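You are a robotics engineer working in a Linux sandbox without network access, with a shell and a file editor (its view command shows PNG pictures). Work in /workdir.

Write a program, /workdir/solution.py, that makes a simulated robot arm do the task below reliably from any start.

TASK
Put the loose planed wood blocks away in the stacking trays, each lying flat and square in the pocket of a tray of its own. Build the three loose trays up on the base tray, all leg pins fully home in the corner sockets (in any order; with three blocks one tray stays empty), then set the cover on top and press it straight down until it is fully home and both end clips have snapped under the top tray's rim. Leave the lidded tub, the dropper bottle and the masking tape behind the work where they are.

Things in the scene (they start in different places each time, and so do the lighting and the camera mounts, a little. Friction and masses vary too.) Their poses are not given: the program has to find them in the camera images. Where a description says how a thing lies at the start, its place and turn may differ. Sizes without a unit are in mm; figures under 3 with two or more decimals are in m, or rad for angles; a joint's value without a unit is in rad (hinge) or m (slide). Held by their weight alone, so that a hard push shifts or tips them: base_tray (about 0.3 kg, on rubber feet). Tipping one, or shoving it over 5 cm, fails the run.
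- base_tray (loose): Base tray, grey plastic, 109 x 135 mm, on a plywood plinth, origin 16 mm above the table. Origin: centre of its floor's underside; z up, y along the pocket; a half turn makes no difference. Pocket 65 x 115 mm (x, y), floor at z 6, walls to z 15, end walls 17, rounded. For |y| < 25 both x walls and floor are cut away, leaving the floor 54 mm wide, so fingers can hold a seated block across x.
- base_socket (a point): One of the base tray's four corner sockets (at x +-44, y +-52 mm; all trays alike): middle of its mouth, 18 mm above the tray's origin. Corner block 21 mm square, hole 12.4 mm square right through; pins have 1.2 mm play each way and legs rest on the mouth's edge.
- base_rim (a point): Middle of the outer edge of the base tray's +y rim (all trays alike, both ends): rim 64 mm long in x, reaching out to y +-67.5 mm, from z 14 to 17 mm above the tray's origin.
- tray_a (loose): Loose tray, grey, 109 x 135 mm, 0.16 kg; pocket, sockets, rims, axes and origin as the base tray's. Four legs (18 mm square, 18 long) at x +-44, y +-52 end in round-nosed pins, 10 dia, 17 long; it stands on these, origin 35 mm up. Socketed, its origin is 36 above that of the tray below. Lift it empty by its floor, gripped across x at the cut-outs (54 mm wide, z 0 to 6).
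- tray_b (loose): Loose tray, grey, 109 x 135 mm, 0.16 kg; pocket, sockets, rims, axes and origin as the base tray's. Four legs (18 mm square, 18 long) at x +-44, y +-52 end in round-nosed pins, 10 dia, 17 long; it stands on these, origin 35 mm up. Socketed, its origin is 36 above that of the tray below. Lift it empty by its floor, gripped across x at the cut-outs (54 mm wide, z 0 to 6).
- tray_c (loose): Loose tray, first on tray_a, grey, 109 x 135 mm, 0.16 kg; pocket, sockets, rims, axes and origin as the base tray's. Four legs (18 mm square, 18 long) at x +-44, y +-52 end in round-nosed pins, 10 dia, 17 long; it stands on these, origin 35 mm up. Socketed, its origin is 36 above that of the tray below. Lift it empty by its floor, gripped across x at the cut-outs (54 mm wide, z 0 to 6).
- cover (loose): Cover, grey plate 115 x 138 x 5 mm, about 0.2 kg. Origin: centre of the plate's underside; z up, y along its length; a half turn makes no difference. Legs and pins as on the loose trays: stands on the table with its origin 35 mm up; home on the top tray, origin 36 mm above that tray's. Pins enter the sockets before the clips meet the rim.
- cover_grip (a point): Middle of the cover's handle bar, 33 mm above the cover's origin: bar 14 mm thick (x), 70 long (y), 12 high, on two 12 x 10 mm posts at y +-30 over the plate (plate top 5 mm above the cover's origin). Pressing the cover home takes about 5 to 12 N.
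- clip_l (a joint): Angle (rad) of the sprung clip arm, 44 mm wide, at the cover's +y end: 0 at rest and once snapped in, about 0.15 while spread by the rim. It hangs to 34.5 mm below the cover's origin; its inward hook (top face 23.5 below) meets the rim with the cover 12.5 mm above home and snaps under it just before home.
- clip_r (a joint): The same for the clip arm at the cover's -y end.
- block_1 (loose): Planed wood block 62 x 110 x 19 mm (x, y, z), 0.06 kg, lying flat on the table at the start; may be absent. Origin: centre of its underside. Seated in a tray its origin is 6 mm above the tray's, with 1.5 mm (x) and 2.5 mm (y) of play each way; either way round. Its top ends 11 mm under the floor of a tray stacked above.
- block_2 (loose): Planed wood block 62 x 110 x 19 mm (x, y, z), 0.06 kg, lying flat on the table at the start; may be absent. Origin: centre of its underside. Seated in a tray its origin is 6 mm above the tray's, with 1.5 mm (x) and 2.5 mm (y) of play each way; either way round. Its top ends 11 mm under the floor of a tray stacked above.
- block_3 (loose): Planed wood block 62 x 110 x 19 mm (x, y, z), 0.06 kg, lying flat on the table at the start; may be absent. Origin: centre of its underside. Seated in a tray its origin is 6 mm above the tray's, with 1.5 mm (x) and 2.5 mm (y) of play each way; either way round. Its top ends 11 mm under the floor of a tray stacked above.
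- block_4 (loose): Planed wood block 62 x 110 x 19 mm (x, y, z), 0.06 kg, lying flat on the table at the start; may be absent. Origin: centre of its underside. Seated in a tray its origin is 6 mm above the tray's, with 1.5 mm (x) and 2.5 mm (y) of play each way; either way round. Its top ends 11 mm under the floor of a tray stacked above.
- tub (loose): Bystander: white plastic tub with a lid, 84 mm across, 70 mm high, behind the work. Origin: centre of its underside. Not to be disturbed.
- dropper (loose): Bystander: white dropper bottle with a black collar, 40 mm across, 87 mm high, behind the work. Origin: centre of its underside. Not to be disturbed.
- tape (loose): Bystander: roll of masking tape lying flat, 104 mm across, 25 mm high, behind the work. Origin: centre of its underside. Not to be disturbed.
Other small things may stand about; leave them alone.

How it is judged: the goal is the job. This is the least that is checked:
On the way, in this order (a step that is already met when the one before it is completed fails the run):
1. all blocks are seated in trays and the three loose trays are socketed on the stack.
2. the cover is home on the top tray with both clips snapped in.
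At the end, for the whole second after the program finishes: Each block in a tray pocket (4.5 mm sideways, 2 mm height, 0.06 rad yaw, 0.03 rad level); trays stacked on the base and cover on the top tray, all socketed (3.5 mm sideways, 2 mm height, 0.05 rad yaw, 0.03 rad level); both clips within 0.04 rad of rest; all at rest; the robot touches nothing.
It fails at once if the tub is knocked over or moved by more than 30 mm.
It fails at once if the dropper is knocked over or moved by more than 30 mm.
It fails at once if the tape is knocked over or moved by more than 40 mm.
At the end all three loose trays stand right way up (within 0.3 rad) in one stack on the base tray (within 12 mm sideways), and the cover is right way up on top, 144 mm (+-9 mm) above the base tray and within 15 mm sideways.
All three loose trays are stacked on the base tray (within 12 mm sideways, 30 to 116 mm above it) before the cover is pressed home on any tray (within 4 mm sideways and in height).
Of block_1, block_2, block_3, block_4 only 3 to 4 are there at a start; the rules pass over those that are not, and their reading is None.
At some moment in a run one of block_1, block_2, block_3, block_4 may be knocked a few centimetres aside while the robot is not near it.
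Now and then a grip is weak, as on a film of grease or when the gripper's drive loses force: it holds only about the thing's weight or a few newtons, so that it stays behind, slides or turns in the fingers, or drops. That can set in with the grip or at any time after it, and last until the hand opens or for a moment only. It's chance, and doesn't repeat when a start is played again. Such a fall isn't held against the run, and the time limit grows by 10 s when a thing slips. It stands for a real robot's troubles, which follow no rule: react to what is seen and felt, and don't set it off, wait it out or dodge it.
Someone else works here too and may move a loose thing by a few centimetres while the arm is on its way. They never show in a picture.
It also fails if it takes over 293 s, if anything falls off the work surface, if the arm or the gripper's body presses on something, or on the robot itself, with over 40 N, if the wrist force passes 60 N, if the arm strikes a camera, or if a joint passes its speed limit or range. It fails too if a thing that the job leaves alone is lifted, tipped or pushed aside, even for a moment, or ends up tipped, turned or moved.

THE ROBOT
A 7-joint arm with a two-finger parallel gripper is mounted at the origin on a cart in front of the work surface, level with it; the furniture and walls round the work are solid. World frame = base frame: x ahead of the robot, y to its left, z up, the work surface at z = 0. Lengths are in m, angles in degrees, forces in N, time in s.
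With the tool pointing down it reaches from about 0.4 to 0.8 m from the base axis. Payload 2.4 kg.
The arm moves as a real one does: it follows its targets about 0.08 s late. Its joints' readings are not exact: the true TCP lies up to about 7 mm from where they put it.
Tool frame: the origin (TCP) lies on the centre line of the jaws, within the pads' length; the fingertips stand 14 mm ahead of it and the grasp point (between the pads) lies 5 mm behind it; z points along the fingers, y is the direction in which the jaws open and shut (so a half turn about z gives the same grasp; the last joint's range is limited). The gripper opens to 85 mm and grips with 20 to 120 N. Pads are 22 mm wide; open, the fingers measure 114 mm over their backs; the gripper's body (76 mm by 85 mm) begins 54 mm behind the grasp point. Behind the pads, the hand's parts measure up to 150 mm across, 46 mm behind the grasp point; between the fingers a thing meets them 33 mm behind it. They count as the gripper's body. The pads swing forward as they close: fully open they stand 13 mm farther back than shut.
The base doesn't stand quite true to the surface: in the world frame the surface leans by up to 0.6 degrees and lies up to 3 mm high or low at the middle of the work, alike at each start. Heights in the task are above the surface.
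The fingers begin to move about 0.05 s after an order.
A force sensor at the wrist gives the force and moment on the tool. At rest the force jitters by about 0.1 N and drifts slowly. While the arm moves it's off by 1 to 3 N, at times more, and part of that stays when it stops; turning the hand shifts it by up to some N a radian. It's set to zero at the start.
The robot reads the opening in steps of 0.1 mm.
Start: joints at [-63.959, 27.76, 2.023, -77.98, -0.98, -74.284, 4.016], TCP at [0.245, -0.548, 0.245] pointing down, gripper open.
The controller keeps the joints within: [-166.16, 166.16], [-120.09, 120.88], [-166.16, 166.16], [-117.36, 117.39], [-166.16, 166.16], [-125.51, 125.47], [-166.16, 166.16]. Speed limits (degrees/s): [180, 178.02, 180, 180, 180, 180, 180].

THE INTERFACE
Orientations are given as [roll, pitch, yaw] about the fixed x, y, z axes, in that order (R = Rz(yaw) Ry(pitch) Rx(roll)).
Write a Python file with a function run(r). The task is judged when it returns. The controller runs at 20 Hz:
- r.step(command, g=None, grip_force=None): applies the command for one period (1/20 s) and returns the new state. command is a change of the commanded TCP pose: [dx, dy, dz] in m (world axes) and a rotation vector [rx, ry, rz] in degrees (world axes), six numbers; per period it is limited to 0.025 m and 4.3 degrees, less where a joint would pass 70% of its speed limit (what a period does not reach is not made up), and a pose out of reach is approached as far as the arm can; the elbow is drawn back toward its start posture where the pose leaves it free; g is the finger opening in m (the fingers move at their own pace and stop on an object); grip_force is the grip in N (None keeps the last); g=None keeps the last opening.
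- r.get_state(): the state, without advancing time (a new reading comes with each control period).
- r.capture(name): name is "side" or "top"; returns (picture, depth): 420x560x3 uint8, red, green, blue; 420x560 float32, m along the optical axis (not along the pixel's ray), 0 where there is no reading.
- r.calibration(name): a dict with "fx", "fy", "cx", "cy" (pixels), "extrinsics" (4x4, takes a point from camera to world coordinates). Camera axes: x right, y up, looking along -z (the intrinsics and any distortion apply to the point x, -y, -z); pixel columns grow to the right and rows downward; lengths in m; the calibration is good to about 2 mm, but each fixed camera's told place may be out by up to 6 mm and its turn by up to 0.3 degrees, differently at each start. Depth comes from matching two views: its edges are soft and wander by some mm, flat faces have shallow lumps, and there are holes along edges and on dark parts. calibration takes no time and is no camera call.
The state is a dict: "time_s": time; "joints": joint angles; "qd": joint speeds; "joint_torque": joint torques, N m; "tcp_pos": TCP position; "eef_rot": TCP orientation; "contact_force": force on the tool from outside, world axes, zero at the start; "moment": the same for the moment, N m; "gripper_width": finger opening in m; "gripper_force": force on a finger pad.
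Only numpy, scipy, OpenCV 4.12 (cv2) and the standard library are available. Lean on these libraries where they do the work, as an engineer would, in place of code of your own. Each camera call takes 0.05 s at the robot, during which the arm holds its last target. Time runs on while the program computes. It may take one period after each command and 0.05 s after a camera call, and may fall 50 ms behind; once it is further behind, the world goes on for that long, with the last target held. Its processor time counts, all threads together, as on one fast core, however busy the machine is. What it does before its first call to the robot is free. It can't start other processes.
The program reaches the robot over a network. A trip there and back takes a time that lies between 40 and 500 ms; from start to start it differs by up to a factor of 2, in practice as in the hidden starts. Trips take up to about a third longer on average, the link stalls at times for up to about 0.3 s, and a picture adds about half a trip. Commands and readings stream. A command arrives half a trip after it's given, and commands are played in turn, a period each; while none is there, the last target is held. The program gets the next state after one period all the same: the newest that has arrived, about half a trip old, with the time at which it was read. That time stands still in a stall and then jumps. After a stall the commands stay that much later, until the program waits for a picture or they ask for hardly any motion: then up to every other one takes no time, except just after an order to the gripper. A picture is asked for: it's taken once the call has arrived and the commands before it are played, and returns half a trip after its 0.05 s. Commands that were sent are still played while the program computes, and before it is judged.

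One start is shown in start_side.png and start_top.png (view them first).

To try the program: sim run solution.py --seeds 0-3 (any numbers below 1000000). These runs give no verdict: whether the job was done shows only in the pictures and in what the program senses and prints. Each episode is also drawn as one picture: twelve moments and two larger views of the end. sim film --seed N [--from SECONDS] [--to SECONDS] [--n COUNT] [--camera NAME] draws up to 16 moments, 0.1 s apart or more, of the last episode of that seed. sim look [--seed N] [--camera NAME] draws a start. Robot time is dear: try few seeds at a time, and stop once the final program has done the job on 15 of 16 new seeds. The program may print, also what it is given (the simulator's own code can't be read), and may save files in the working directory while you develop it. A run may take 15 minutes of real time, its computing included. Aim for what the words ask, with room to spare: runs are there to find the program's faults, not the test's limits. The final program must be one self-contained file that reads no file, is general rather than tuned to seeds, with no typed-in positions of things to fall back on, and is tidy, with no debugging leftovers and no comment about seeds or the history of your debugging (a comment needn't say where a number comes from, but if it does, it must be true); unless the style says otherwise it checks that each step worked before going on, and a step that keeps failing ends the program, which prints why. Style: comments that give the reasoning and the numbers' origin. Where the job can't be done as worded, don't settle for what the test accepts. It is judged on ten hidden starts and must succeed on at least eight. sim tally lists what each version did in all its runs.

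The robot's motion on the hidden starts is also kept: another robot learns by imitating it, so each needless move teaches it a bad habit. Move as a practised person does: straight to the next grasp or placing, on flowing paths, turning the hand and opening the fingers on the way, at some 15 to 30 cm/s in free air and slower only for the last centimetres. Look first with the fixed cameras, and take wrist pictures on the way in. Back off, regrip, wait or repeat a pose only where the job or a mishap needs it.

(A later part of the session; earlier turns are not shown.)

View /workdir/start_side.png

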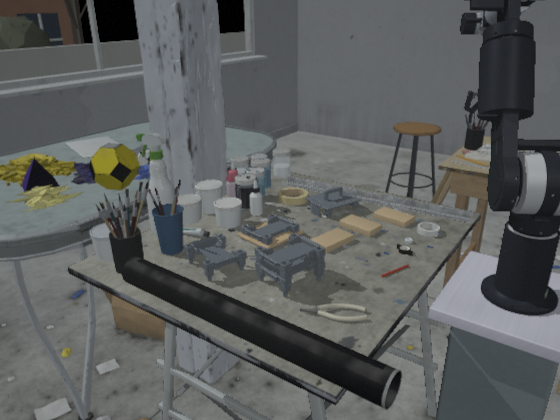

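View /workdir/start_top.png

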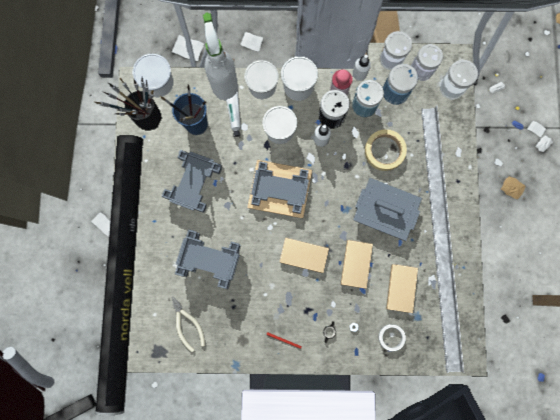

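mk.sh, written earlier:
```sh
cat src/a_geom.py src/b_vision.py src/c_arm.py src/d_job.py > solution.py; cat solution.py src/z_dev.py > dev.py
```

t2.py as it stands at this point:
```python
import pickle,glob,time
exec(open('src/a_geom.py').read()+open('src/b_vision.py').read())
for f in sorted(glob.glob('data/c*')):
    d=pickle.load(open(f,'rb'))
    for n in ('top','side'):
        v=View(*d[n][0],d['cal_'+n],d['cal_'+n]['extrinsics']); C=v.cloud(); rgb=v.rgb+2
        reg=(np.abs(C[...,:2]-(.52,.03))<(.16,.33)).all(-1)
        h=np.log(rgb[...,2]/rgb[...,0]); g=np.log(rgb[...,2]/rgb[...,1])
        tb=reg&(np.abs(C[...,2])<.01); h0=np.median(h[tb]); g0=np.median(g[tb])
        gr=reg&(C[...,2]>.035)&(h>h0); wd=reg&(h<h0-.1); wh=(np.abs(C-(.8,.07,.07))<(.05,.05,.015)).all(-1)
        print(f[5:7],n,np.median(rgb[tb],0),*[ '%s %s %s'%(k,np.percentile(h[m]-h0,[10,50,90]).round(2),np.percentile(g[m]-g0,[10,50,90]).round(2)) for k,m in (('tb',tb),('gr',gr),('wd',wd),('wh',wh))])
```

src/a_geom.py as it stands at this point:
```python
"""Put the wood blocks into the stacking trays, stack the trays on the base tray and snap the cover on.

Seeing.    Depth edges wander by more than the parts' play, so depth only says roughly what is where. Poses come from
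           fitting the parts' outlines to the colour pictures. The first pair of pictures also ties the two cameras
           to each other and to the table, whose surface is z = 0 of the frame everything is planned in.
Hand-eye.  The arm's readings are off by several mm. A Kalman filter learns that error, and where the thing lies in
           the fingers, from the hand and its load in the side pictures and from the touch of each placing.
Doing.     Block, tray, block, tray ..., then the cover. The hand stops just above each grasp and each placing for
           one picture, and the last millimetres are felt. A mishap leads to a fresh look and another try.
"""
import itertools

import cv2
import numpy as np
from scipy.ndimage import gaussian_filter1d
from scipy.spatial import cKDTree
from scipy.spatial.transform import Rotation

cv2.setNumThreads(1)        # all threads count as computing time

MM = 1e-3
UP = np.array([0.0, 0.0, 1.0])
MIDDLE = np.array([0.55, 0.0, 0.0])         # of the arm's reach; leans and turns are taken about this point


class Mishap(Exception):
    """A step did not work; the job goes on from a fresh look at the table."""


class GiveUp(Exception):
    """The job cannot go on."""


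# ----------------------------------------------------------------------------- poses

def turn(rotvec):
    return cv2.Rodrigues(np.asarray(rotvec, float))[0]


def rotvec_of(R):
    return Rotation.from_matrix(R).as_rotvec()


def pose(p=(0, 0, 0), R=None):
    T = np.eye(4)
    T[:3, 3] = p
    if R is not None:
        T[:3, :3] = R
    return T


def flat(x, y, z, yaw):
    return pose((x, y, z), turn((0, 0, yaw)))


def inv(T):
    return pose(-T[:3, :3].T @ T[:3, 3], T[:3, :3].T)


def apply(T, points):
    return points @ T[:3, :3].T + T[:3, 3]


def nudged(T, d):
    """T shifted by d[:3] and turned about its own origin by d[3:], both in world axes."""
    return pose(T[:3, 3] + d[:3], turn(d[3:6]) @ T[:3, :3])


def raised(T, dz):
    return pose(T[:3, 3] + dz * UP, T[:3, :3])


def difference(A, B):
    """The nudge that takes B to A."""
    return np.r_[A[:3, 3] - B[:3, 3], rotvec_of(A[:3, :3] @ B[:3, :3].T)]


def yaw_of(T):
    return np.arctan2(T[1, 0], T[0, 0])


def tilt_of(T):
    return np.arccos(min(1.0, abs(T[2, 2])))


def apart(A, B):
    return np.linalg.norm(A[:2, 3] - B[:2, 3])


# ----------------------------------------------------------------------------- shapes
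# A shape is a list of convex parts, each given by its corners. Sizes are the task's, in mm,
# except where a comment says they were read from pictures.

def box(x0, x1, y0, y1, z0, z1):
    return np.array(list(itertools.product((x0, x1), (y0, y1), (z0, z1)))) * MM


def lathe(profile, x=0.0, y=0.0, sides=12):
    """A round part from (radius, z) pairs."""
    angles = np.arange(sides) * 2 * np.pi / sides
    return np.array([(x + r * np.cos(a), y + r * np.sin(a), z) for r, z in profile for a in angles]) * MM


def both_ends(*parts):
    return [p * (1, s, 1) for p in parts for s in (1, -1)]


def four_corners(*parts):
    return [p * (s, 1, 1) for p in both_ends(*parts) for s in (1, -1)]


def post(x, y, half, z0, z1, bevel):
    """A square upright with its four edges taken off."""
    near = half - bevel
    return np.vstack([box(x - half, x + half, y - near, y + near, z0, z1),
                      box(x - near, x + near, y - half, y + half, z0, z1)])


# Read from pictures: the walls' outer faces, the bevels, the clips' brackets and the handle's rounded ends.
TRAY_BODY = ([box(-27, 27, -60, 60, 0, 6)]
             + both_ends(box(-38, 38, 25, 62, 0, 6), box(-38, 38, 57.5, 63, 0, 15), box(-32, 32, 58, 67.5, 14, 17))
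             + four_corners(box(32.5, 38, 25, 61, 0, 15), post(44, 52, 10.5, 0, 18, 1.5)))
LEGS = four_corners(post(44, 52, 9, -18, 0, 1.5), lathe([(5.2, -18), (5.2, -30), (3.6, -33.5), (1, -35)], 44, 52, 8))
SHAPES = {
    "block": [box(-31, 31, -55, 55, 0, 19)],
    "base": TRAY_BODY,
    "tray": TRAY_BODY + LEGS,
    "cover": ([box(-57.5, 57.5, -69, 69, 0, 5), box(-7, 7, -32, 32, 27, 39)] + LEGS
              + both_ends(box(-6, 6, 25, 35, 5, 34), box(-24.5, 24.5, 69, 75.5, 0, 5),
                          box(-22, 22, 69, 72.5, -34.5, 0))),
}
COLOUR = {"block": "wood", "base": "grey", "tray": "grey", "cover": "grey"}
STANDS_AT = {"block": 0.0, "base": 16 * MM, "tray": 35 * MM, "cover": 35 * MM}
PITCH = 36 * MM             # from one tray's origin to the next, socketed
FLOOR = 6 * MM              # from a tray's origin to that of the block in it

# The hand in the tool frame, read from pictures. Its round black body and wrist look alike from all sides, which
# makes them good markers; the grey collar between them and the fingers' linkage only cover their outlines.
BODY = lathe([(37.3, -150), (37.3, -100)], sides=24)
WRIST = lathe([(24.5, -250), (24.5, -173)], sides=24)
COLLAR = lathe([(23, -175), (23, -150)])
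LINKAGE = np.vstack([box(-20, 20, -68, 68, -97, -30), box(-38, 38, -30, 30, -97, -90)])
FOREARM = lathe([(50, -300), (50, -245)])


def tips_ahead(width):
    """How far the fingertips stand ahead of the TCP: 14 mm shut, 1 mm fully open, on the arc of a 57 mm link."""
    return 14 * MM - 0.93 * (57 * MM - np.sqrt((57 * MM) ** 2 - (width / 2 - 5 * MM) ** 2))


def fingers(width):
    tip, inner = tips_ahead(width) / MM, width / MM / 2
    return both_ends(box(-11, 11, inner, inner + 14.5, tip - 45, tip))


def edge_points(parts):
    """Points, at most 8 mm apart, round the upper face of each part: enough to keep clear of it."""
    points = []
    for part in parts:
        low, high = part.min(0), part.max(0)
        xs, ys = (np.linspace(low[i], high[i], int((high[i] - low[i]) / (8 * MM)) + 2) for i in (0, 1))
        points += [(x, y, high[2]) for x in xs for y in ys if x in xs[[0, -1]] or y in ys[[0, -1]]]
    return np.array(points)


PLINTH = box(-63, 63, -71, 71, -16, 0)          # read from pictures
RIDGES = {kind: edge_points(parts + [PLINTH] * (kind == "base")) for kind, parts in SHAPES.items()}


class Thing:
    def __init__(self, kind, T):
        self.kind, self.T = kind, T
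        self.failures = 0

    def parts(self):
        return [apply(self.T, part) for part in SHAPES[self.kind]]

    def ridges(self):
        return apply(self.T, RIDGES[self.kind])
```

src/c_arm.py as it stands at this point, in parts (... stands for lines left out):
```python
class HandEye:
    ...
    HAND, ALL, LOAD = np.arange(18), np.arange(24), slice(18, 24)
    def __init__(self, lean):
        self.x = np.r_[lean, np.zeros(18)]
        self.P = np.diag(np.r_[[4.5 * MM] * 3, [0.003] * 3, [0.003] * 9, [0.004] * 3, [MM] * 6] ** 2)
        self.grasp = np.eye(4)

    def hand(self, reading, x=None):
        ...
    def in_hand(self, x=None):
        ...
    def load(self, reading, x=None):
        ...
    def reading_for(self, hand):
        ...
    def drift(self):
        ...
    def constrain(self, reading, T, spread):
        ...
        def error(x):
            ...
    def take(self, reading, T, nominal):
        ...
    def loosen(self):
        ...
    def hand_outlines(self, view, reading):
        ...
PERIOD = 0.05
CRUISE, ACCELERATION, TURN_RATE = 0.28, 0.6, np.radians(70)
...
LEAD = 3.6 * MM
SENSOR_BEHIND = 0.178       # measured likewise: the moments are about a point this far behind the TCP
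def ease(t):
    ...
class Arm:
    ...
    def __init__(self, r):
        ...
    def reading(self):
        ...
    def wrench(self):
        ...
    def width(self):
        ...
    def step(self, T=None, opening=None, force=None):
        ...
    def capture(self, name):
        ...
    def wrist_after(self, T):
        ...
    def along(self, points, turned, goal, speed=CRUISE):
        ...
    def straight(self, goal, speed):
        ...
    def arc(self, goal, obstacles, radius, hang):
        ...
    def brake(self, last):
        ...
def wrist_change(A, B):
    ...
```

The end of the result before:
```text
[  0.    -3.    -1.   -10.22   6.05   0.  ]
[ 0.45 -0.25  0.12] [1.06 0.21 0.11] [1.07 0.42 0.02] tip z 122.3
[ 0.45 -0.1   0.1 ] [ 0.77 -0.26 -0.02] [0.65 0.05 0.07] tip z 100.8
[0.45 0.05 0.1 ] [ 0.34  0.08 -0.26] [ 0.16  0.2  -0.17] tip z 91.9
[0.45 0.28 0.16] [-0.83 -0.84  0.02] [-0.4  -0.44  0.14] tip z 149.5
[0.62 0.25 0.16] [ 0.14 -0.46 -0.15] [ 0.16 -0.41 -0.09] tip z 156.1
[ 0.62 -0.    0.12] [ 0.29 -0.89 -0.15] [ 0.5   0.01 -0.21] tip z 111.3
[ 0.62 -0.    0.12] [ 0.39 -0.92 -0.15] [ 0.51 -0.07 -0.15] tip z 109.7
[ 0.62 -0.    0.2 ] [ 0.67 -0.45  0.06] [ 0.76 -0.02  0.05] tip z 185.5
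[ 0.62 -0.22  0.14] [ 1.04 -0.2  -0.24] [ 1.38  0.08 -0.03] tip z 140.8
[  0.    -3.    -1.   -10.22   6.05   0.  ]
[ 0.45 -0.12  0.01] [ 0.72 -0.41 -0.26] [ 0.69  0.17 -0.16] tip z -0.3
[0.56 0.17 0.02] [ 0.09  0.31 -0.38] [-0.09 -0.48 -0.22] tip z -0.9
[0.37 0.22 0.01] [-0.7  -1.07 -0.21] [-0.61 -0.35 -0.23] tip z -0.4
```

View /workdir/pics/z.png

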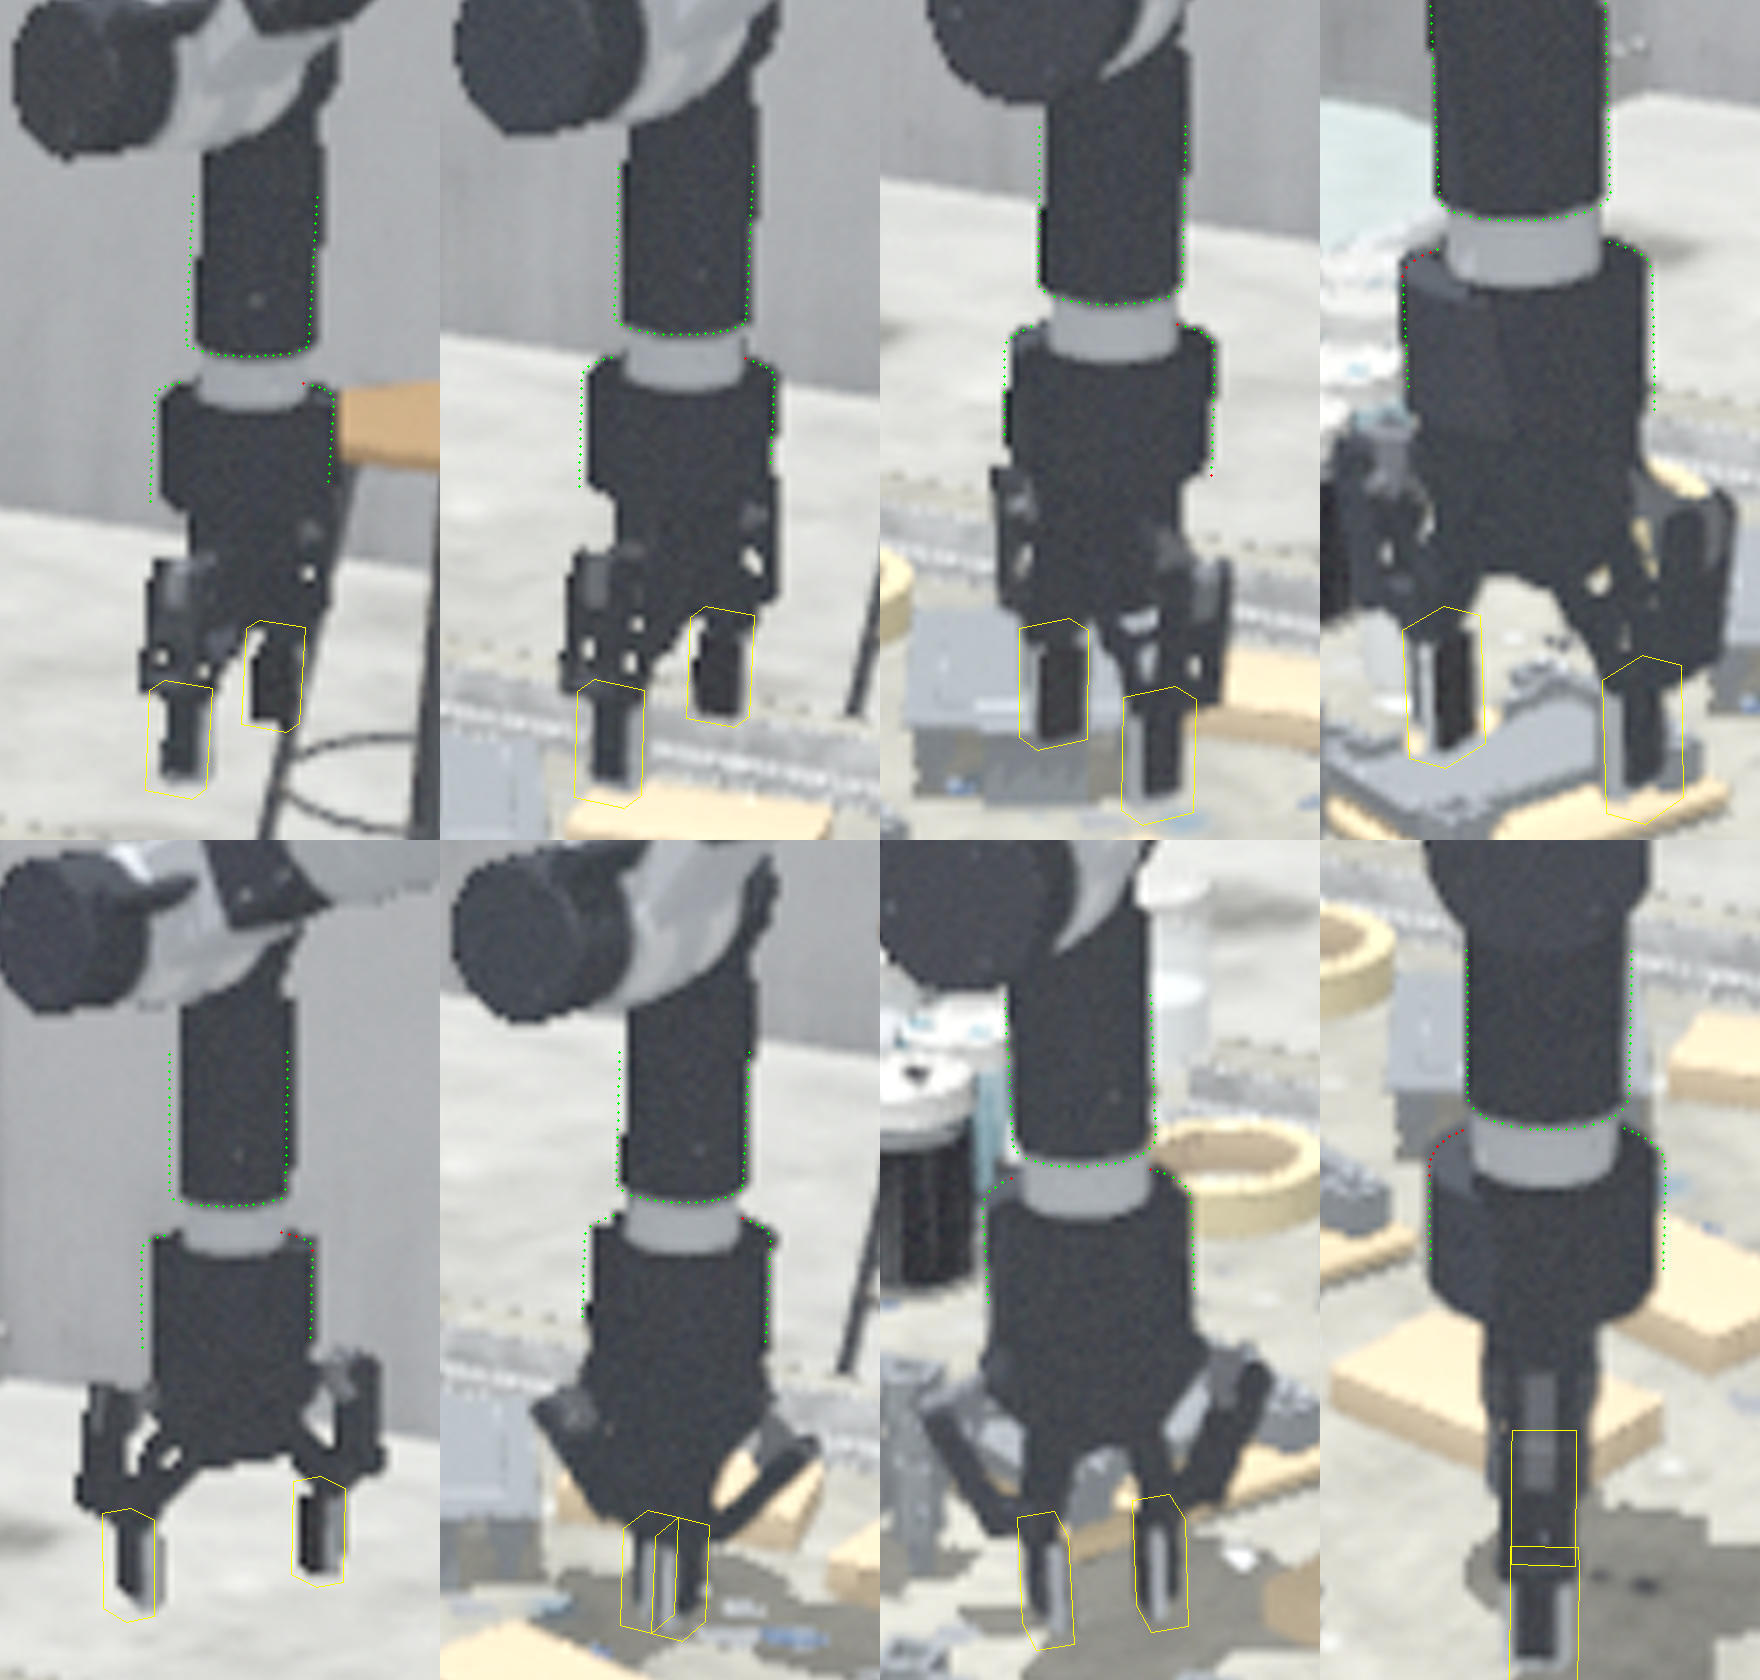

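```bash
cd /workdir; python3 - <<'E'
s=open('src/a_geom.py').read()
a=s.index("BODY = lathe([(37"); b=s.index("\n\ndef tips_ahead")
s=s[:a]+'''BODY = lathe([(37.2, -159.5), (37.2, -112)], sides=24)
WRIST = lathe([(25.2, -255), (25.2, -182)], sides=24)
COLLAR = lathe([(23, -184), (23, -159)])
LINKAGE = np.vstack([box(-20, 20, -68, 68, -100, -30), box(-38, 38, -30, 30, -108, -100)])
FOREARM = lathe([(50, -300), (50, -255)])
'''+s[b:]
open('src/a_geom.py','w').write(s)
s=open('src/c_arm.py').read()
s=s.replace("[0.003] * 3, [0.003] * 9, [0.004] * 3","[0.003, 0.003, 0.005], [0.0035] * 9, [0.004] * 3")
open('src/c_arm.py','w').write(s)
E
sh mk.sh; time sim run dev.py --seeds 0; cat $(ls -t logs/*.txt|head -1)
```

```text
seed 0: stopped at 149.41 s: the program stopped with an error, or used up its computing time (149.41 s, 0.94 s of it while the program computed)
  peaks (forces smoothed over 0.04 s; joint_speed as a share of its limit): {'wrist_N': 45.68, 'joint_speed': 0.39}; upsets: ['block_1 knocked at 41.4 s']
  printed:
    Traceback (most recent call last):
      File "/workdir/dev.py", line 1226, in run
        open('logs/%s.txt'%tag,'w').write('\n'.join(REC['ev'])+'\n'); pickle.dump(REC,open('logs/%s.pkl'%tag,'wb')); print('log',tag)
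                                                                      ~~~~~~~~~~~^^^^^^^^^^^^^^^^^^^^^^^^^^^^^^^^^^
    OSError: [Errno 27] File too large
    45.0 s: a tray has moved by 5 mm
    48.0 s: the block caught 12 mm above home
    49.7 s: the block caught 11 mm above home
    51.5 s: the block caught 10 mm above home
    53.2 s: the block caught 12 mm above home
    54.9 s: the block caught 12 mm above home
    56.6 s: the block caught 12 mm above home
    57.1 s: the block will not go in
    67.2 s: a tray has moved by 8 mm
    86.4 s: the tray does not lie home after letting go
    98.3 s: the stack is not to be seen where it was
    115.0 s: the stack is not to be seen where it was
    132.1 s: the stack is not to be seen where it was
    149.3 s: the stack is not to be seen where it was
    Stopped: 4 tries with one block failed; the last time, the stack is not to be seen where it was.
seed 0 drawn, picture: /workdir/pics/film_9_0.png
1 run
  0.53 #0 c1 start lean [  0.     0.     1.33 -10.25   6.08   0.  ] {'top': np.float32(0.18413615), 'side': np.float32(0.16310665)} 8
  0.53 #0 c1 FETCH block [450.03 114.61   0.  ] 82 room [30.67 85.  ]
  4.42 #70 c2   sight True [(26, 8), (55, 0)] dhand [-0.71 -2.33 -1.45] err [ -0.45  -1.89  -0.69 -11.18   6.07   0.07]  lag [ 0.29 -0.64  1.38] 35ms
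  4.42 #70 c2    refine side block d [-0.14  0.12  0.    0.    0.    0.49] score 0.96 hits 87  8ms
  5.53 #87 c3    refine top base d [ 0.12 -0.08  0.    0.    0.    0.83] score 0.84 hits 200  11ms
  5.53 #87 c3    refine top cover d [ 0.   -0.08  0.    0.    0.   -1.53] score 0.95 hits 174  12ms
  5.53 #87 c3    refine top tray d [-0.11 -0.13  0.    0.    0.    0.93] score 0.96 hits 142  15ms
  5.53 #87 c3    refine top tray d [ 0.04 -0.09  0.    0.    0.   -0.09] score 0.96 hits 208  11ms
  5.53 #87 c3    refine top block d [-0.01  0.05  0.    0.    0.   -1.44] score 0.97 hits 121  11ms
  5.53 #87 c3    refine top block d [-0.08  0.06  0.    0.    0.    0.41] score 0.97 hits 119  9ms
  5.53 #87 c3    refine top block d [-0.04  0.01  0.    0.    0.   -0.1 ] score 0.97 hits 119  7ms
  5.92 #89 c4   sight True [(26, 9), (54, 1), (64, 0)] dhand [ 2.16 -2.77 -0.98] err [  1.54  -4.95  -1.71 -12.05   4.54  -3.79] dload [-0.44 -2.4  -0.03 -1.59 -0.78 -4.21] inhand [-3.01  0.01  0.23 -0.81 -3.73  0.36] lag [0. 0. 0.] 59ms
  5.92 #89 c4 DELIVER w 61.3 f 32.6
  8.05 #126 c5   sight True [(28, 6), (55, 0), (48, 0)] dhand [-0.05 -1.16 -0.31] err [  1.51  -6.01  -2.3  -11.35   3.3   -6.26] dload [-0.27 -1.67 -0.14 -0.85 -2.3  -2.33] inhand [-3.59 -0.03  0.05 -2.31 -4.84  0.22] lag [-0.15 -0.35  0.59] 27ms
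  8.05 #126 c5    refine side base d [ -2.08   1.42   0.     0.     0.   -18.02] score 0.77 hits 82  7ms
  9.99 #165 c5   FEEL h 0.17 aside [-0. -0.] w [0. 0. 0. 0. 0. 0.] maxlat 2.3 n 39
 10.50 #169 c6    refine side block d [0.47 0.24 0.93 3.07 3.19 1.6 ] score 0.81 hits 25  12ms
 10.50 #169 c6 FETCH tray [670.53 236.3   71.  ] 16 room [60.54 77.  ]
 12.47 #203 c7   sight True [(32, 7), (61, 1)] dhand [1.1  0.59 0.01] err [  3.81  -5.17  -4.37 -12.56   2.5   -7.73]  lag [ 0.11 -0.78  0.38] 17ms
 12.47 #203 c7    refine side tray d [ 0.3  -0.06  0.    0.    0.   -6.3 ] score 0.93 hits 66  11ms
 13.81 #224 c8    refine top base d [ 0.18 -0.05  0.    0.    0.    0.09] score 0.75 hits 149  14ms
 13.81 #224 c8    refine top base d [ 0.2  -0.06  0.    0.    0.    0.07] score 0.75 hits 149  15ms
 13.81 #224 c8    refine top block d [ 1.76  1.24  0.    0.    0.   -6.1 ] score 0.91 hits 50  7ms
 13.81 #224 c8    refine top cover d [-0.01  0.03  0.    0.    0.    0.48] score 0.95 hits 173  15ms
 13.81 #224 c8    refine top tray d [-0.14 -0.08  0.    0.    0.   -4.33] score 0.97 hits 136  15ms
 13.81 #224 c8    refine top block d [ 0.02 -0.    0.    0.    0.   -0.  ] score 0.97 hits 121  11ms
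 13.81 #224 c8    refine top block d [ 0.07 -0.12  0.    0.    0.    2.06] score 0.97 hits 118  7ms
 13.81 #224 c8    refine top block d [-0.02 -0.04  0.    0.    0.    0.2 ] score 0.97 hits 119  11ms
 14.15 #225 c9   sight True [(30, 7), (59, 0), (42, 0)] dhand [ 0.48 -0.19  0.26] err [  4.19  -5.57  -4.05 -12.26   0.77  -8.63] dload [ 0.41  0.2   0.03  1.08 -2.73  0.01] inhand [ 0.13  0.04 -0.03 -1.66  1.58 -0.12] lag [0. 0. 0.] 37ms
 14.15 #225 c9 DELIVER w 52.7 f 41.9
 16.13 #260 c10   sight True [(34, 3), (57, 1), (94, 5)] dhand [-0.27 -0.3   0.23] err [  1.94  -5.64  -1.9  -12.94   0.61  -7.22] dload [-0.15  0.01  0.23 -0.31 -1.34  2.08] inhand [ 0.46  0.04 -0.03 -2.65  2.32 -0.78] lag [ 0.14  0.56 -0.33] 27ms
 16.13 #260 c10    refine side base d [ -0.63   0.55   0.     0.     0.   -15.13] score 0.82 hits 80  12ms
 18.76 #312 c10   FEEL h 0.89 aside [-0.07  0.02] w [0. 0. 0. 0. 0. 0.] maxlat 3.3 n 52
 19.25 #316 c11    refine side tray d [ 0.67  0.39 -0.31 -9.26 -4.61 -4.86] score 0.93 hits 51  15ms
 19.25 #316 c11 FETCH block [443.16  -7.65   0.  ] 73 room [120.38  85.  ]
 21.73 #360 c12   sight True [(34, 0), (56, 0)] dhand [ 0.23 -0.07  0.24] err [  1.17  -4.87  -0.23 -12.98  -0.1   -6.98]  lag [0.64 0.13 0.47] 16ms
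 21.73 #360 c12    refine side block d [-0.    0.16  0.    0.    0.   -0.37] score 0.95 hits 80  8ms
 22.99 #378 c13    refine top tray d [ 1.2  -0.16  0.    0.    0.    3.68] score 0.87 hits 135  16ms
 22.99 #378 c13    refine top cover d [ 0.03 -0.01  0.    0.    0.   -0.44] score 0.95 hits 173  11ms
 22.99 #378 c13    refine top tray d [0.13 0.12 0.   0.   0.   4.8 ] score 0.98 hits 243  15ms
 22.99 #378 c13    refine top block d [-0.02  0.01  0.    0.    0.    0.68] score 0.97 hits 121  7ms
 22.99 #378 c13    refine top block d [ 0.01  0.06  0.    0.    0.   -1.04] score 0.97 hits 119  7ms
 22.99 #378 c13    refine top tray d [ 0.11 -0.05  0.    0.    0.    0.74] score 0.97 hits 233  14ms
 23.35 #380 c14   sight True [(33, 2), (55, 0), (56, 0)] dhand [ 0.32 -0.73 -0.2 ] err [  1.41  -5.86  -0.39 -13.14  -0.42  -7.25] dload [-0.39 -0.6   0.14  0.34 -0.43 -0.57] inhand [-0.89  0.08 -0.41  0.51  0.04  0.3 ] lag [0. 0. 0.] 27ms
 23.35 #380 c14 DELIVER w 61.3 f 31.8
 26.04 #422 c15   sight True [(34, 4), (58, 0), (29, 0)] dhand [-0.19 -0.   -0.44] err [  2.15  -5.88  -2.44 -13.56  -0.16  -7.35] dload [-0.2   0.09 -0.58 -0.15  0.04 -0.14] inhand [-0.81  0.05 -0.27  0.4   0.36  0.34] lag [-0.15 -0.15  0.3 ] 38ms
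 26.04 #422 c15    refine side tray d [-1.11  1.53  0.    0.    0.   -4.33] score 0.84 hits 32  15ms
 28.73 #476 c15   FEEL h -0.28 aside [0. 0.] w [0. 0. 0. 0. 0. 0.] maxlat 1.5 n 54
 29.29 #480 c16    refine side block d [  0.43   0.24  -0.12   4.05 -12.06   0.39] score 0.81 hits 22  15ms
 29.29 #480 c16 FETCH tray [670.75 236.37  35.  ] 16 room [45.71 77.  ]
 31.37 #513 c17   sight True [(27, 7), (61, 0)] dhand [0.16 0.13 0.04] err [  4.06  -5.59  -4.16 -14.05  -0.34  -7.35]  lag [ 0.21 -0.64  0.51] 25ms
 31.37 #513 c17    refine side tray d [-0.49  0.42  0.    0.    0.    0.76] score 0.92 hits 177  18ms
 32.83 #534 c18    refine top tray d [ 0.18 -0.03  0.    0.    0.    1.08] score 0.81 hits 102  16ms
 32.83 #534 c18    refine top block d [ 1.22  1.84  0.    0.    0.   -4.52] score 0.91 hits 40  11ms
 32.83 #534 c18    refine top cover d [-0.02 -0.02  0.    0.    0.    0.26] score 0.95 hits 173  15ms
 32.83 #534 c18    refine top tray d [-0.11 -0.21  0.    0.    0.   -4.62] score 0.96 hits 133  11ms
 32.83 #534 c18    refine top block d [ 0.05 -0.02  0.    0.    0.   -0.16] score 0.97 hits 121  12ms
 32.83 #534 c18    refine top block d [-0.01 -0.06  0.    0.    0.    1.19] score 0.97 hits 119  7ms
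 33.20 #536 c19   sight True [(26, 7), (57, 0), (128, 7)] dhand [ 0.05 -0.28  0.09] err [  4.03  -6.23  -3.99 -14.02  -0.26  -7.69] dload [-0.03  0.12 -0.   -0.34 -1.32 -0.39] inhand [ 0.33  0.03  0.22 -1.24 -0.77  0.06] lag [0. 0. 0.] 35ms
 33.20 #536 c19 DELIVER w 52.7 f 41.8
 35.40 #572 c20   sight True [(32, 3), (58, 0), (72, 11)] dhand [ 0.18 -0.02  0.25] err [  2.47  -5.61  -2.13 -13.9    0.09  -7.68] dload [ 0.15 -0.13  0.27 -1.45  1.   -0.05] inhand [ 0.22  0.05  0.2  -1.14 -2.46  0.11] lag [ 0.2   0.52 -0.23] 44ms
 35.40 #572 c20    refine side tray d [-1.42  1.56  0.    0.    0.   -2.99] score 0.82 hits 27  19ms
 37.80 #620 c20   FEEL h 0.61 aside [-0.03 -0.  ] w [0. 0. 0. 0. 0. 0.] maxlat 2.7 n 48
 38.29 #624 c21    refine side tray d [ 0.24  0.17  0.52 18.01  7.17 -4.81] score 0.81 hits 30  24ms
 38.29 #624 c21 FETCH block [ 494.01 -232.85    0.  ] 102 room [598.52  85.  ]
 40.86 #669 c22   sight True [(27, 5), (50, 0)] dhand [ 0.46 -0.16  0.44] err [ -0.23  -6.58   1.7  -14.14   0.42  -7.68]  lag [ 0.2   0.74 -0.64] 19ms
 40.86 #669 c22    refine side block d [-0.07  0.81  0.    0.    0.   -1.78] score 0.94 hits 68  12ms
 42.08 #687 c23    refine top tray d [ 0.84 -0.23  0.    0.    0.   -0.7 ] score 0.89 hits 134  20ms
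 42.08 #687 c23    refine top cover d [ 0.19 -0.15  0.    0.    0.    2.87] score 0.96 hits 134  15ms
 42.08 #687 c23    refine top tray d [0.1  0.18 0.   0.   0.   3.65] score 0.98 hits 241  11ms
 42.08 #687 c23    refine top block d [  0.51  -0.57   0.     0.     0.   -19.67] score 0.76 hits 19  8ms
 42.39 #688 c24   sight True [(26, 5), (51, 0), (60, 0)] dhand [-0.3   0.27 -0.1 ] err [ -0.62  -6.58   1.68 -14.65   0.78  -7.93] dload [ 0.06  0.36 -0.05 -0.85  0.72 -0.38] inhand [ 0.26 -0.02 -0.33 -0.26 -0.11  0.12] lag [0. 0. 0.] 35ms
 42.39 #688 c24 DELIVER w 61.3 f 33.6
 45.02 #734 c25   sight True [(33, 4), (57, 0), (22, 0)] dhand [ 0.2   0.07 -0.04] err [  2.82  -5.51  -2.1  -14.76   0.72  -8.04] dload [ 0.19  0.01  0.07  0.23  0.05 -0.2 ] inhand [ 0.21 -0.01 -0.44 -0.03  0.18  0.22] lag [-0.15 -0.78  0.33] 39ms
 45.02 #734 c25    refine side tray d [-3.51  3.72  0.    0.    0.   47.55] score 0.76 hits 16  17ms
 45.93 #746 c26   sight True [(34, 2), (58, 0), (23, 0)] dhand [ 0.29 -0.03  0.06] err [  3.15  -5.51  -2.05 -14.46   1.06  -8.49] dload [ 0.31 -0.01  0.27  1.32 -0.2  -0.64] inhand [ 0.23  0.01 -0.65 -0.26  1.31  0.4 ] lag [-0.22 -0.13  0.46] 42ms
 45.93 #746 c26    refine side tray d [-2.93  2.91  0.    0.    0.   62.57] score 0.77 hits 17  19ms
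 46.75 #757 c27   sight True [(32, 3), (58, 1), (24, 0)] dhand [-0.07 -0.18 -0.08] err [  3.12  -5.66  -2.15 -13.99   1.62  -8.84] dload [-0.02 -0.04  0.08  1.71  0.54 -0.53] inhand [ 0.36  0.04 -0.81 -0.    2.52  0.57] lag [0.16 0.39 0.84] 35ms
 46.75 #757 c27    refine side tray d [-1.23  1.58  0.    0.    0.   30.31] score 0.78 hits 18  16ms
 47.98 #782 c27   FEEL h 11.99 aside [0. 0.] w [-1.24 -0.47 10.5   0.38  0.44  0.13] maxlat 1.3 n 25
 49.72 #816 c27   FEEL h 10.99 aside [ 1.   -1.15] w [-2.45 -0.47 11.13  0.44  0.63  0.13] maxlat 2.4 n 26
 51.52 #852 c27   FEEL h 10.50 aside [ 1.54 -2.48] w [-2.08 -0.5   9.84  0.39  0.59  0.11] maxlat 2.3 n 28
 53.20 #886 c27   FEEL h 11.64 aside [ 2.61 -4.  ] w [-1.11  0.82  9.7   0.61  0.37 -0.06] maxlat 1.4 n 25
 54.87 #919 c27   FEEL h 12.23 aside [ 3.31 -5.21] w [-2.48  2.43 15.33  0.09  0.31  0.03] maxlat 3.5 n 25
 56.65 #955 c27   FEEL h 11.59 aside [ 2.8  -5.03] w [-3.18  0.49 12.42  0.04  0.59 -0.09] maxlat 2.1 n 28
 57.06 #963 c27 RECOVER
 63.48 #1092 c27   FEEL h -7.04 aside [-0.02  0.09] w [0. 0. 0. 0. 0. 0.] maxlat 2.2 n 84
 67.17 #1152 c29    refine side cover d [-0.16  0.22  0.    0.    0.   -2.76] score 0.96 hits 173  12ms
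 67.17 #1152 c29    refine side tray d [0.05 0.01 0.   0.   0.   0.27] score 0.98 hits 242  12ms
 67.17 #1152 c29    refine side block d [-0.57  0.62  0.    0.    0.   19.01] score 0.97 hits 120  8ms
 67.17 #1152 c29    refine side block d [ -0.83  -0.83   0.76 -37.34 -44.91 -42.24] score 0.98 hits 195  35ms
 67.17 #1152 c29    refine side block d [ -6.77   8.85  -6.47 -31.11 -64.29 -54.07] score 0.25 hits 23  48ms
 67.17 #1152 c29    refine side block d [ -2.9    2.12   3.86  47.71 -94.47  72.11] score 0.29 hits 37  35ms
 67.17 #1152 c29    refine side block d [-0.01 -0.08  0.    0.    0.   -0.29] score 0.98 hits 195  15ms
 67.17 #1152 c29    refine side tray d [   5.52   -6.31    0.      0.      0.   -103.54] score 0.81 hits 110  16ms
 67.17 #1152 c29 recovered [ 495.16 -232.91    0.  ] tilt 0.00 False
 67.17 #1152 c29 FETCH block [ 495.16 -232.91    0.  ] 103 room [598.81  85.  ]
 69.46 #1190 c30   sight True [(27, 2), (50, 0)] dhand [-0.16  0.05 -0.5 ] err [ -0.44  -6.46   0.92 -14.68   2.38  -8.87]  lag [ 0.39 -0.09  0.62] 15ms
 69.46 #1190 c30    refine side block d [-0.14  0.61  0.    0.    0.   -1.65] score 0.95 hits 71  8ms
 70.62 #1208 c31    refine top tray d [ 0.19 -0.39  0.    0.    0.   -7.31] score 0.88 hits 136  15ms
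 70.62 #1208 c31    refine top cover d [ 0.08 -0.1   0.    0.    0.    1.55] score 0.94 hits 132  8ms
 70.62 #1208 c31    refine top tray d [-0.05  0.02  0.    0.    0.   -0.27] score 0.98 hits 244  12ms
 70.62 #1208 c31    refine top block d [-0.04 -0.06  0.    0.    0.   -3.97] score 0.86 hits 25  7ms
 71.02 #1210 c32   sight True [(27, 2), (51, 0), (59, 0)] dhand [-0.2   0.23  0.15] err [ -0.76  -6.48   1.11 -15.09   2.16  -8.85] dload [ 0.09  0.31 -0.07 -0.77  0.8   0.04] inhand [ 0.18 -0.02  0.6  -0.13 -1.8  -0.02] lag [0. 0. 0.] 28ms
 71.02 #1210 c32 DELIVER w 61.2 f 34.0
 73.60 #1256 c33   sight True [(32, 5), (57, 0), (24, 0)] dhand [-0.35 -0.37 -0.35] err [  2.43  -5.95  -2.76 -14.67   2.86  -9.36] dload [-0.33 -0.24 -0.19  1.98 -0.47 -0.73] inhand [ 0.31 -0.04  0.45 -0.72  0.05  0.19] lag [-0.01 -0.75  0.22] 34ms
 73.60 #1256 c33    refine side tray d [ 0.65  0.54  0.    0.    0.   15.99] score 0.72 hits 13  15ms
 75.94 #1303 c33   FEEL h -0.18 aside [0. 0.] w [0. 0. 0. 0. 0. 0.] maxlat 1.7 n 47
 76.54 #1307 c34    refine side block d [ 0.61  0.4   0.45 -7.36 10.57  0.54] score 0.76 hits 13  20ms
 76.54 #1307 c34 FETCH tray [484.67 322.34  35.  ] 108 room [52.07 77.  ]
 78.88 #1349 c35   sight True [(33, 9), (66, 0)] dhand [ 0.21 -0.47  0.58] err [  4.98  -5.34  -3.54 -14.7    3.09  -9.42]  lag [0.12 0.22 0.54] 20ms
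 78.88 #1349 c35    refine side tray d [-0.32  0.14  0.    0.    0.   -0.61] score 0.94 hits 182  12ms
 80.44 #1371 c36    refine top tray d [ 0.31 -0.05  0.    0.    0.    1.3 ] score 0.79 hits 93  11ms
 80.44 #1371 c36    refine top block d [1.63 1.89 0.   0.   0.   1.32] score 0.90 hits 38  7ms
 80.44 #1371 c36    refine top cover d [-0.07  0.04  0.    0.    0.   -1.76] score 0.95 hits 175  7ms
 80.44 #1371 c36    refine top block d [0.05 0.03 0.   0.   0.   4.93] score 0.97 hits 121  8ms
 80.77 #1373 c37   sight True [(32, 10), (56, 0), (163, 8)] dhand [-0.44  0.96  0.28] err [  4.36  -4.72  -3.18 -13.37   2.23  -7.36] dload [-0.09  1.13 -0.1   1.17 -0.12  3.  ] inhand [ 0.23 -0.04  0.14  0.07 -0.52 -0.93] lag [0. 0. 0.] 31ms
 80.77 #1373 c37 DELIVER w 52.8 f 41.2
 83.32 #1417 c38   sight True [(35, 3), (59, 0), (77, 11)] dhand [0.06 0.   0.51] err [  2.56  -5.39  -1.9  -14.77   0.5   -7.98] dload [ 0.03 -0.11  0.47 -3.58 -1.22 -0.83] inhand [ 0.12 -0.05  0.18 -0.16 -2.74 -0.71] lag [-0.11 -0.07  0.82] 39ms
 83.32 #1417 c38    refine side tray d [0.11 0.51 0.   0.   0.   3.43] score 0.67 hits 8  19ms
 85.82 #1467 c38   FEEL h 0.10 aside [0. 0.] w [0. 0. 0. 0. 0. 0.] maxlat 1.5 n 50
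 86.44 #1471 c39    refine side tray d [  0.3    0.12   1.4   27.17 -30.7   -3.26] score 0.80 hits 39  27ms
 86.44 #1471 c39 RECOVER
 90.77 #1547 c41    refine side cover d [ 0.02 -0.01  0.    0.    0.    0.23] score 0.96 hits 174  16ms
 90.77 #1547 c41    refine side block d [-0.01  0.03  0.    0.    0.   -0.98] score 0.97 hits 121  11ms
 90.77 #1547 c41    refine side tray d [  4.4   -0.63   1.08  67.6  -11.95 -72.41] score 0.92 hits 193  75ms
 90.77 #1547 c41    refine side tray d [  1.47  -1.42  -9.49  96.46 -58.17 -29.04] score 0.16 hits 38  75ms
 90.77 #1547 c41    refine side tray d [   1.55   -0.39    3.33 -163.33  214.27  -54.33] score 0.15 hits 39  79ms
 90.77 #1547 c41    refine side tray d [ -1.87   4.6    3.14 186.09  20.19  24.03] score 0.19 hits 37  71ms
 90.77 #1547 c41    refine side tray d [ 1.22  0.41  0.    0.    0.   11.04] score 0.56 hits 5  22ms
 90.77 #1547 c41 recovered [632.4   55.37 124.  ] tilt 0.00 True
 90.77 #1547 c41 FETCH block [ 369.74 -233.77    0.  ] 175 room [129.27  85.  ]
 93.09 #1582 c42   sight True [(22, 5), (47, 0)] dhand [ 0.61  0.14 -0.38] err [ -0.21  -5.49   2.03 -14.71   1.27  -8.02]  lag [-0.16 -0.38  0.53] 23ms
 93.09 #1582 c42    refine side block d [-0.13  0.39  0.    0.    0.   -6.64] score 0.95 hits 69  11ms
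 94.26 #1600 c43    refine top tray d [ 0.3  -0.18  0.    0.    0.    0.01] score 0.91 hits 139  20ms
 94.26 #1600 c43    refine top cover d [-0.04 -0.02  0.    0.    0.    0.09] score 0.95 hits 174  11ms
 94.61 #1602 c44   sight True [(19, 6), (46, 0), (46, 0)] dhand [-0.68  0.41 -0.12] err [ -1.02  -5.31   1.96 -15.27   2.34  -8.42] dload [-0.79 -0.01 -0.08  1.75  0.36 -0.63] inhand [-0.19 -0.06  0.12 -0.5   2.86  0.23] lag [0. 0. 0.] 31ms
 94.61 #1602 c44 DELIVER w 61.3 f 31.9
 97.38 #1652 c45   sight True [(36, 0), (59, 0), (52, 0)] dhand [-0.03 -0.62  0.08] err [  2.65  -5.74  -2.27 -16.04   2.17  -8.51] dload [ 0.18 -0.12  0.39 -0.   -1.9  -0.06] inhand [ 0.37 -0.04 -0.19 -1.89  4.16  0.21] lag [0.08 0.41 0.82] 35ms
 97.38 #1652 c45    refine side tray d [  0.81  -0.29   0.     0.     0.   -69.64] score 0.83 hits 24  19ms
 98.28 #1664 c46   sight True [(35, 1), (60, 0), (54, 0)] dhand [ 0.26 -0.07  0.04] err [  2.89  -5.83  -2.22 -16.51   0.95  -8.54] dload [ 0.33  0.05  0.03 -0.3  -2.37  0.  ] inhand [ 0.51 -0.04 -0.18 -2.88  4.77  0.18] lag [ 0.42 -0.5   0.31] 39ms
 98.28 #1664 c46    refine side tray d [ -0.07  -0.34   0.     0.     0.   -13.3 ] score 0.71 hits 20  20ms
 98.28 #1664 c46    refine side tray d [  -4.2     4.      0.      0.      0.   -118.47] score 0.77 hits 20  35ms
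 98.28 #1664 c46 RECOVER
104.43 #1786 c46   FEEL h -7.05 aside [0. 0.] w [0. 0. 0. 0. 0. 0.] maxlat 1.9 n 74
107.72 #1841 c48    refine side cover d [ 0.07  0.    0.    0.    0.   -0.05] score 0.96 hits 176  12ms
107.72 #1841 c48    refine side block d [ 0.15 -1.57  0.94 23.09 38.45 43.66] score 0.98 hits 197  39ms
107.72 #1841 c48    refine side block d [   1.97    5.22   -6.88 -174.76 -238.64 -108.79] score 0.34 hits 20  51ms
107.72 #1841 c48    refine side block d [  4.77   5.43 -15.4  150.24 -47.76 438.24] score 0.23 hits 19  36ms
107.72 #1841 c48    refine side block d [ 0.04 -0.09  0.    0.    0.    0.08] score 0.98 hits 197  16ms
107.72 #1841 c48    refine side tray d [-0.89  0.34  0.    0.    0.   63.89] score 0.93 hits 135  20ms
107.72 #1841 c48 recovered [ 368.19 -233.66    0.  ] tilt 0.00 False
107.72 #1841 c48 FETCH block [ 368.19 -233.66    0.  ] 175 room [130.7  85. ]
109.81 #1875 c49   sight True [(21, 5), (45, 0)] dhand [ 0.11  0.2  -0.49] err [ -0.47  -5.62   1.44 -16.73   1.08  -8.59]  lag [0.16 0.03 0.2 ] 15ms
109.81 #1875 c49    refine side block d [-0.01  0.33  0.    0.    0.   -9.64] score 0.95 hits 69  7ms
110.99 #1893 c50    refine top tray d [ 0.03 -0.11  0.    0.    0.    6.18] score 0.93 hits 138  15ms
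110.99 #1893 c50    refine top cover d [-0.07  0.03  0.    0.    0.    0.12] score 0.94 hits 173  12ms
111.35 #1895 c51   sight True [(24, 4), (48, 1), (47, 0)] dhand [-0.43  0.21 -0.  ] err [ -1.07  -5.61   1.47 -17.19   1.49  -9.38] dload [-0.52 -0.05 -0.06  2.6  -0.44 -1.17] inhand [-0.26 -0.06  0.05 -0.54  3.04  0.38] lag [0. 0. 0.] 35ms
111.35 #1895 c51 DELIVER w 61.3 f 31.6
114.15 #1945 c52   sight True [(33, 3), (59, 0), (52, 0)] dhand [ 0.3  -0.19  0.33] err [  2.97  -5.72  -2.34 -17.61   0.76  -9.06] dload [ 0.39  0.    0.3  -0.35 -1.16  0.43] inhand [-0.04 -0.06  0.07 -0.92  3.25  0.28] lag [0.08 0.39 0.77] 43ms
114.15 #1945 c52    refine side tray d [  0.65  -0.02   0.     0.     0.   -64.74] score 0.82 hits 23  19ms
114.99 #1957 c53   sight True [(36, 3), (60, 0), (53, 0)] dhand [ 0.2  -0.13 -0.03] err [  3.16  -5.86  -2.36 -18.12  -0.27  -9.03] dload [ 0.27 -0.   -0.07 -0.47 -2.22  0.05] inhand [ 0.1  -0.06  0.11 -2.    3.76  0.27] lag [ 0.35 -0.46  0.49] 39ms
114.99 #1957 c53    refine side tray d [  0.05  -0.36   0.     0.     0.   -17.84] score 0.71 hits 20  16ms
114.99 #1957 c53    refine side tray d [  -4.87    1.56    0.      0.      0.   -112.97] score 0.83 hits 20  23ms
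114.99 #1957 c53 RECOVER
121.47 #2085 c53   FEEL h -7.04 aside [0. 0.] w [0. 0. 0. 0. 0. 0.] maxlat 2.3 n 80
124.79 #2140 c55    refine side cover d [ 0.02  0.01  0.    0.    0.   -0.19] score 0.95 hits 174  11ms
124.79 #2140 c55    refine side block d [ -1.1   -1.65   1.03 -50.73  91.35  37.05] score 0.98 hits 197  36ms
124.79 #2140 c55    refine side block d [ 7.92 -1.22  7.09 65.23 62.31 75.71] score 0.83 hits 83  52ms
124.79 #2140 c55    refine side block d [ -1.12   1.77 -20.6   16.99 -38.44 281.42] score 0.16 hits 12  39ms
124.79 #2140 c55    refine side block d [ 0.13 -0.03  0.    0.    0.    0.42] score 0.98 hits 196  16ms
124.79 #2140 c55    refine side tray d [-0.72  0.15  0.    0.    0.   57.59] score 0.92 hits 134  16ms
124.79 #2140 c55 recovered [ 367.02 -233.68    0.  ] tilt 0.00 False
124.79 #2140 c55 FETCH block [ 367.02 -233.68    0.  ] 175 room [136.14  85.  ]
126.87 #2174 c56   sight True [(18, 4), (48, 0)] dhand [ 0.15  0.13 -0.18] err [ -0.33  -5.53   1.51 -17.96   0.32  -9.17]  lag [0.13 0.02 0.22] 15ms
126.87 #2174 c56    refine side block d [  0.04   0.54   0.     0.     0.   -11.44] score 0.95 hits 69  8ms
128.07 #2192 c57    refine top tray d [ 0.01 -0.12  0.    0.    0.    6.43] score 0.93 hits 138  11ms
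128.07 #2192 c57    refine top cover d [-0.04 -0.03  0.    0.    0.    0.08] score 0.95 hits 174  7ms
128.35 #2193 c58   sight True [(27, 2), (53, 0), (49, 0)] dhand [-0.69  0.22 -0.05] err [ -1.21  -5.5    1.49 -18.06   1.06 -10.44] dload [-0.8  -0.08 -0.04  2.71  0.41 -1.8 ] inhand [-0.3  -0.07 -0.01 -0.02  2.79  0.52] lag [0. 0. 0.] 33ms
128.35 #2193 c58 DELIVER w 61.3 f 31.6
131.21 #2244 c59   sight True [(36, 1), (59, 0), (53, 0)] dhand [ 0.18 -0.35  0.24] err [  2.92  -5.94  -2.34 -19.15   0.67  -9.98] dload [ 0.32 -0.03  0.22 -0.79 -1.29  0.62] inhand [ 0.06 -0.06  0.01 -0.78  3.38  0.37] lag [0.08 0.4  0.77] 39ms
131.21 #2244 c59    refine side tray d [  0.78  -0.03   0.     0.     0.   -62.39] score 0.82 hits 23  15ms
132.10 #2256 c60   sight True [(36, 3), (60, 0), (52, 0)] dhand [ 0.22 -0.16 -0.  ] err [  3.13  -6.11  -2.34 -19.79  -0.42  -9.95] dload [ 0.27 -0.07 -0.03 -0.49 -2.38  0.05] inhand [ 0.16 -0.07  0.04 -1.92  4.03  0.37] lag [ 0.28 -0.45  0.4 ] 35ms
132.10 #2256 c60    refine side tray d [  0.05  -0.46   0.     0.     0.   -12.2 ] score 0.74 hits 20  19ms
132.10 #2256 c60    refine side tray d [  4.69  -2.83   0.     0.     0.   -74.97] score 0.27 hits 7  19ms
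132.10 #2256 c60 RECOVER
138.68 #2387 c60   FEEL h -7.06 aside [0. 0.] w [0. 0. 0. 0. 0. 0.] maxlat 3.9 n 83
142.02 #2442 c62    refine side cover d [ 0.07 -0.    0.    0.    0.   -0.27] score 0.95 hits 173  12ms
142.02 #2442 c62    refine side block d [ -2.26  -1.73  -1.58 -29.36  57.14  28.59] score 0.98 hits 196  49ms
142.02 #2442 c62    refine side block d [  -5.08    7.86   -9.44   -2.97 -199.61   41.42] score 0.27 hits 23  52ms
142.02 #2442 c62    refine side block d [ -1.54  -2.24   1.79 -65.44 -52.14 -12.97] score 0.15 hits 16  39ms
142.02 #2442 c62    refine side block d [ 0.12 -0.05  0.    0.    0.    0.24] score 0.98 hits 197  19ms
142.02 #2442 c62    refine side tray d [-0.82  0.16  0.    0.    0.   55.97] score 0.94 hits 137  19ms
142.02 #2442 c62 recovered [ 365.85 -233.77    0.  ] tilt 0.00 False
142.02 #2442 c62 FETCH block [ 365.85 -233.77    0.  ] 174 room [137.14  85.  ]
144.10 #2476 c63   sight True [(21, 4), (51, 0)] dhand [-0.17 -0.04 -0.21] err [ -0.84  -5.76   1.49 -20.26  -0.13  -9.99]  lag [0.13 0.06 0.21] 29ms
144.10 #2476 c63    refine side block d [-0.03  0.43  0.    0.    0.   -8.72] score 0.94 hits 68  12ms
145.26 #2494 c64    refine top tray d [ 0.1  -0.15  0.    0.    0.    7.2 ] score 0.93 hits 138  31ms
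145.26 #2494 c64    refine top cover d [-0.04 -0.01  0.    0.    0.   -0.11] score 0.95 hits 175  15ms
145.64 #2496 c65   sight True [(29, 1), (53, 0), (50, 0)] dhand [-0.36  0.16 -0.01] err [ -1.41  -5.78   1.5  -20.38   0.28 -10.74] dload [-0.43 -0.03 -0.06  1.87 -0.05 -1.05] inhand [-0.19 -0.05  0.1  -0.23  2.08  0.29] lag [0. 0. 0.] 35ms
145.64 #2496 c65 DELIVER w 61.3 f 31.5
148.49 #2547 c66   sight True [(35, 0), (59, 0), (53, 0)] dhand [ 0.23 -0.17  0.27] err [  2.89  -6.16  -2.28 -21.63  -0.39 -10.22] dload [ 0.29 -0.05  0.18 -0.84 -1.92  0.66] inhand [-0.04 -0.04  0.19 -1.28  2.89  0.16] lag [0.01 0.45 0.72] 39ms
148.49 #2547 c66    refine side tray d [  0.85  -0.33   0.     0.     0.   -71.52] score 0.82 hits 23  15ms
149.34 #2559 c67   sight True [(35, 2), (60, 0), (54, 0)] dhand [ 0.32 -0.08  0.23] err [  3.19  -6.26  -2.04 -22.2   -1.68 -10.09] dload [ 0.38  0.03  0.1  -0.53 -2.36  0.17] inhand [ 0.09 -0.06  0.32 -2.25  3.36  0.14] lag [ 0.16 -0.48  0.24] 43ms
149.34 #2559 c67    refine side tray d [ 0.06 -0.48  0.    0.    0.   -8.7 ] score 0.72 hits 21  23ms
149.34 #2559 c67    refine side tray d [  -4.01    3.76    0.      0.      0.   -115.05] score 0.77 hits 20  28ms

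real	15m45.797s
user	0m0.087s
sys	0m0.020s
```

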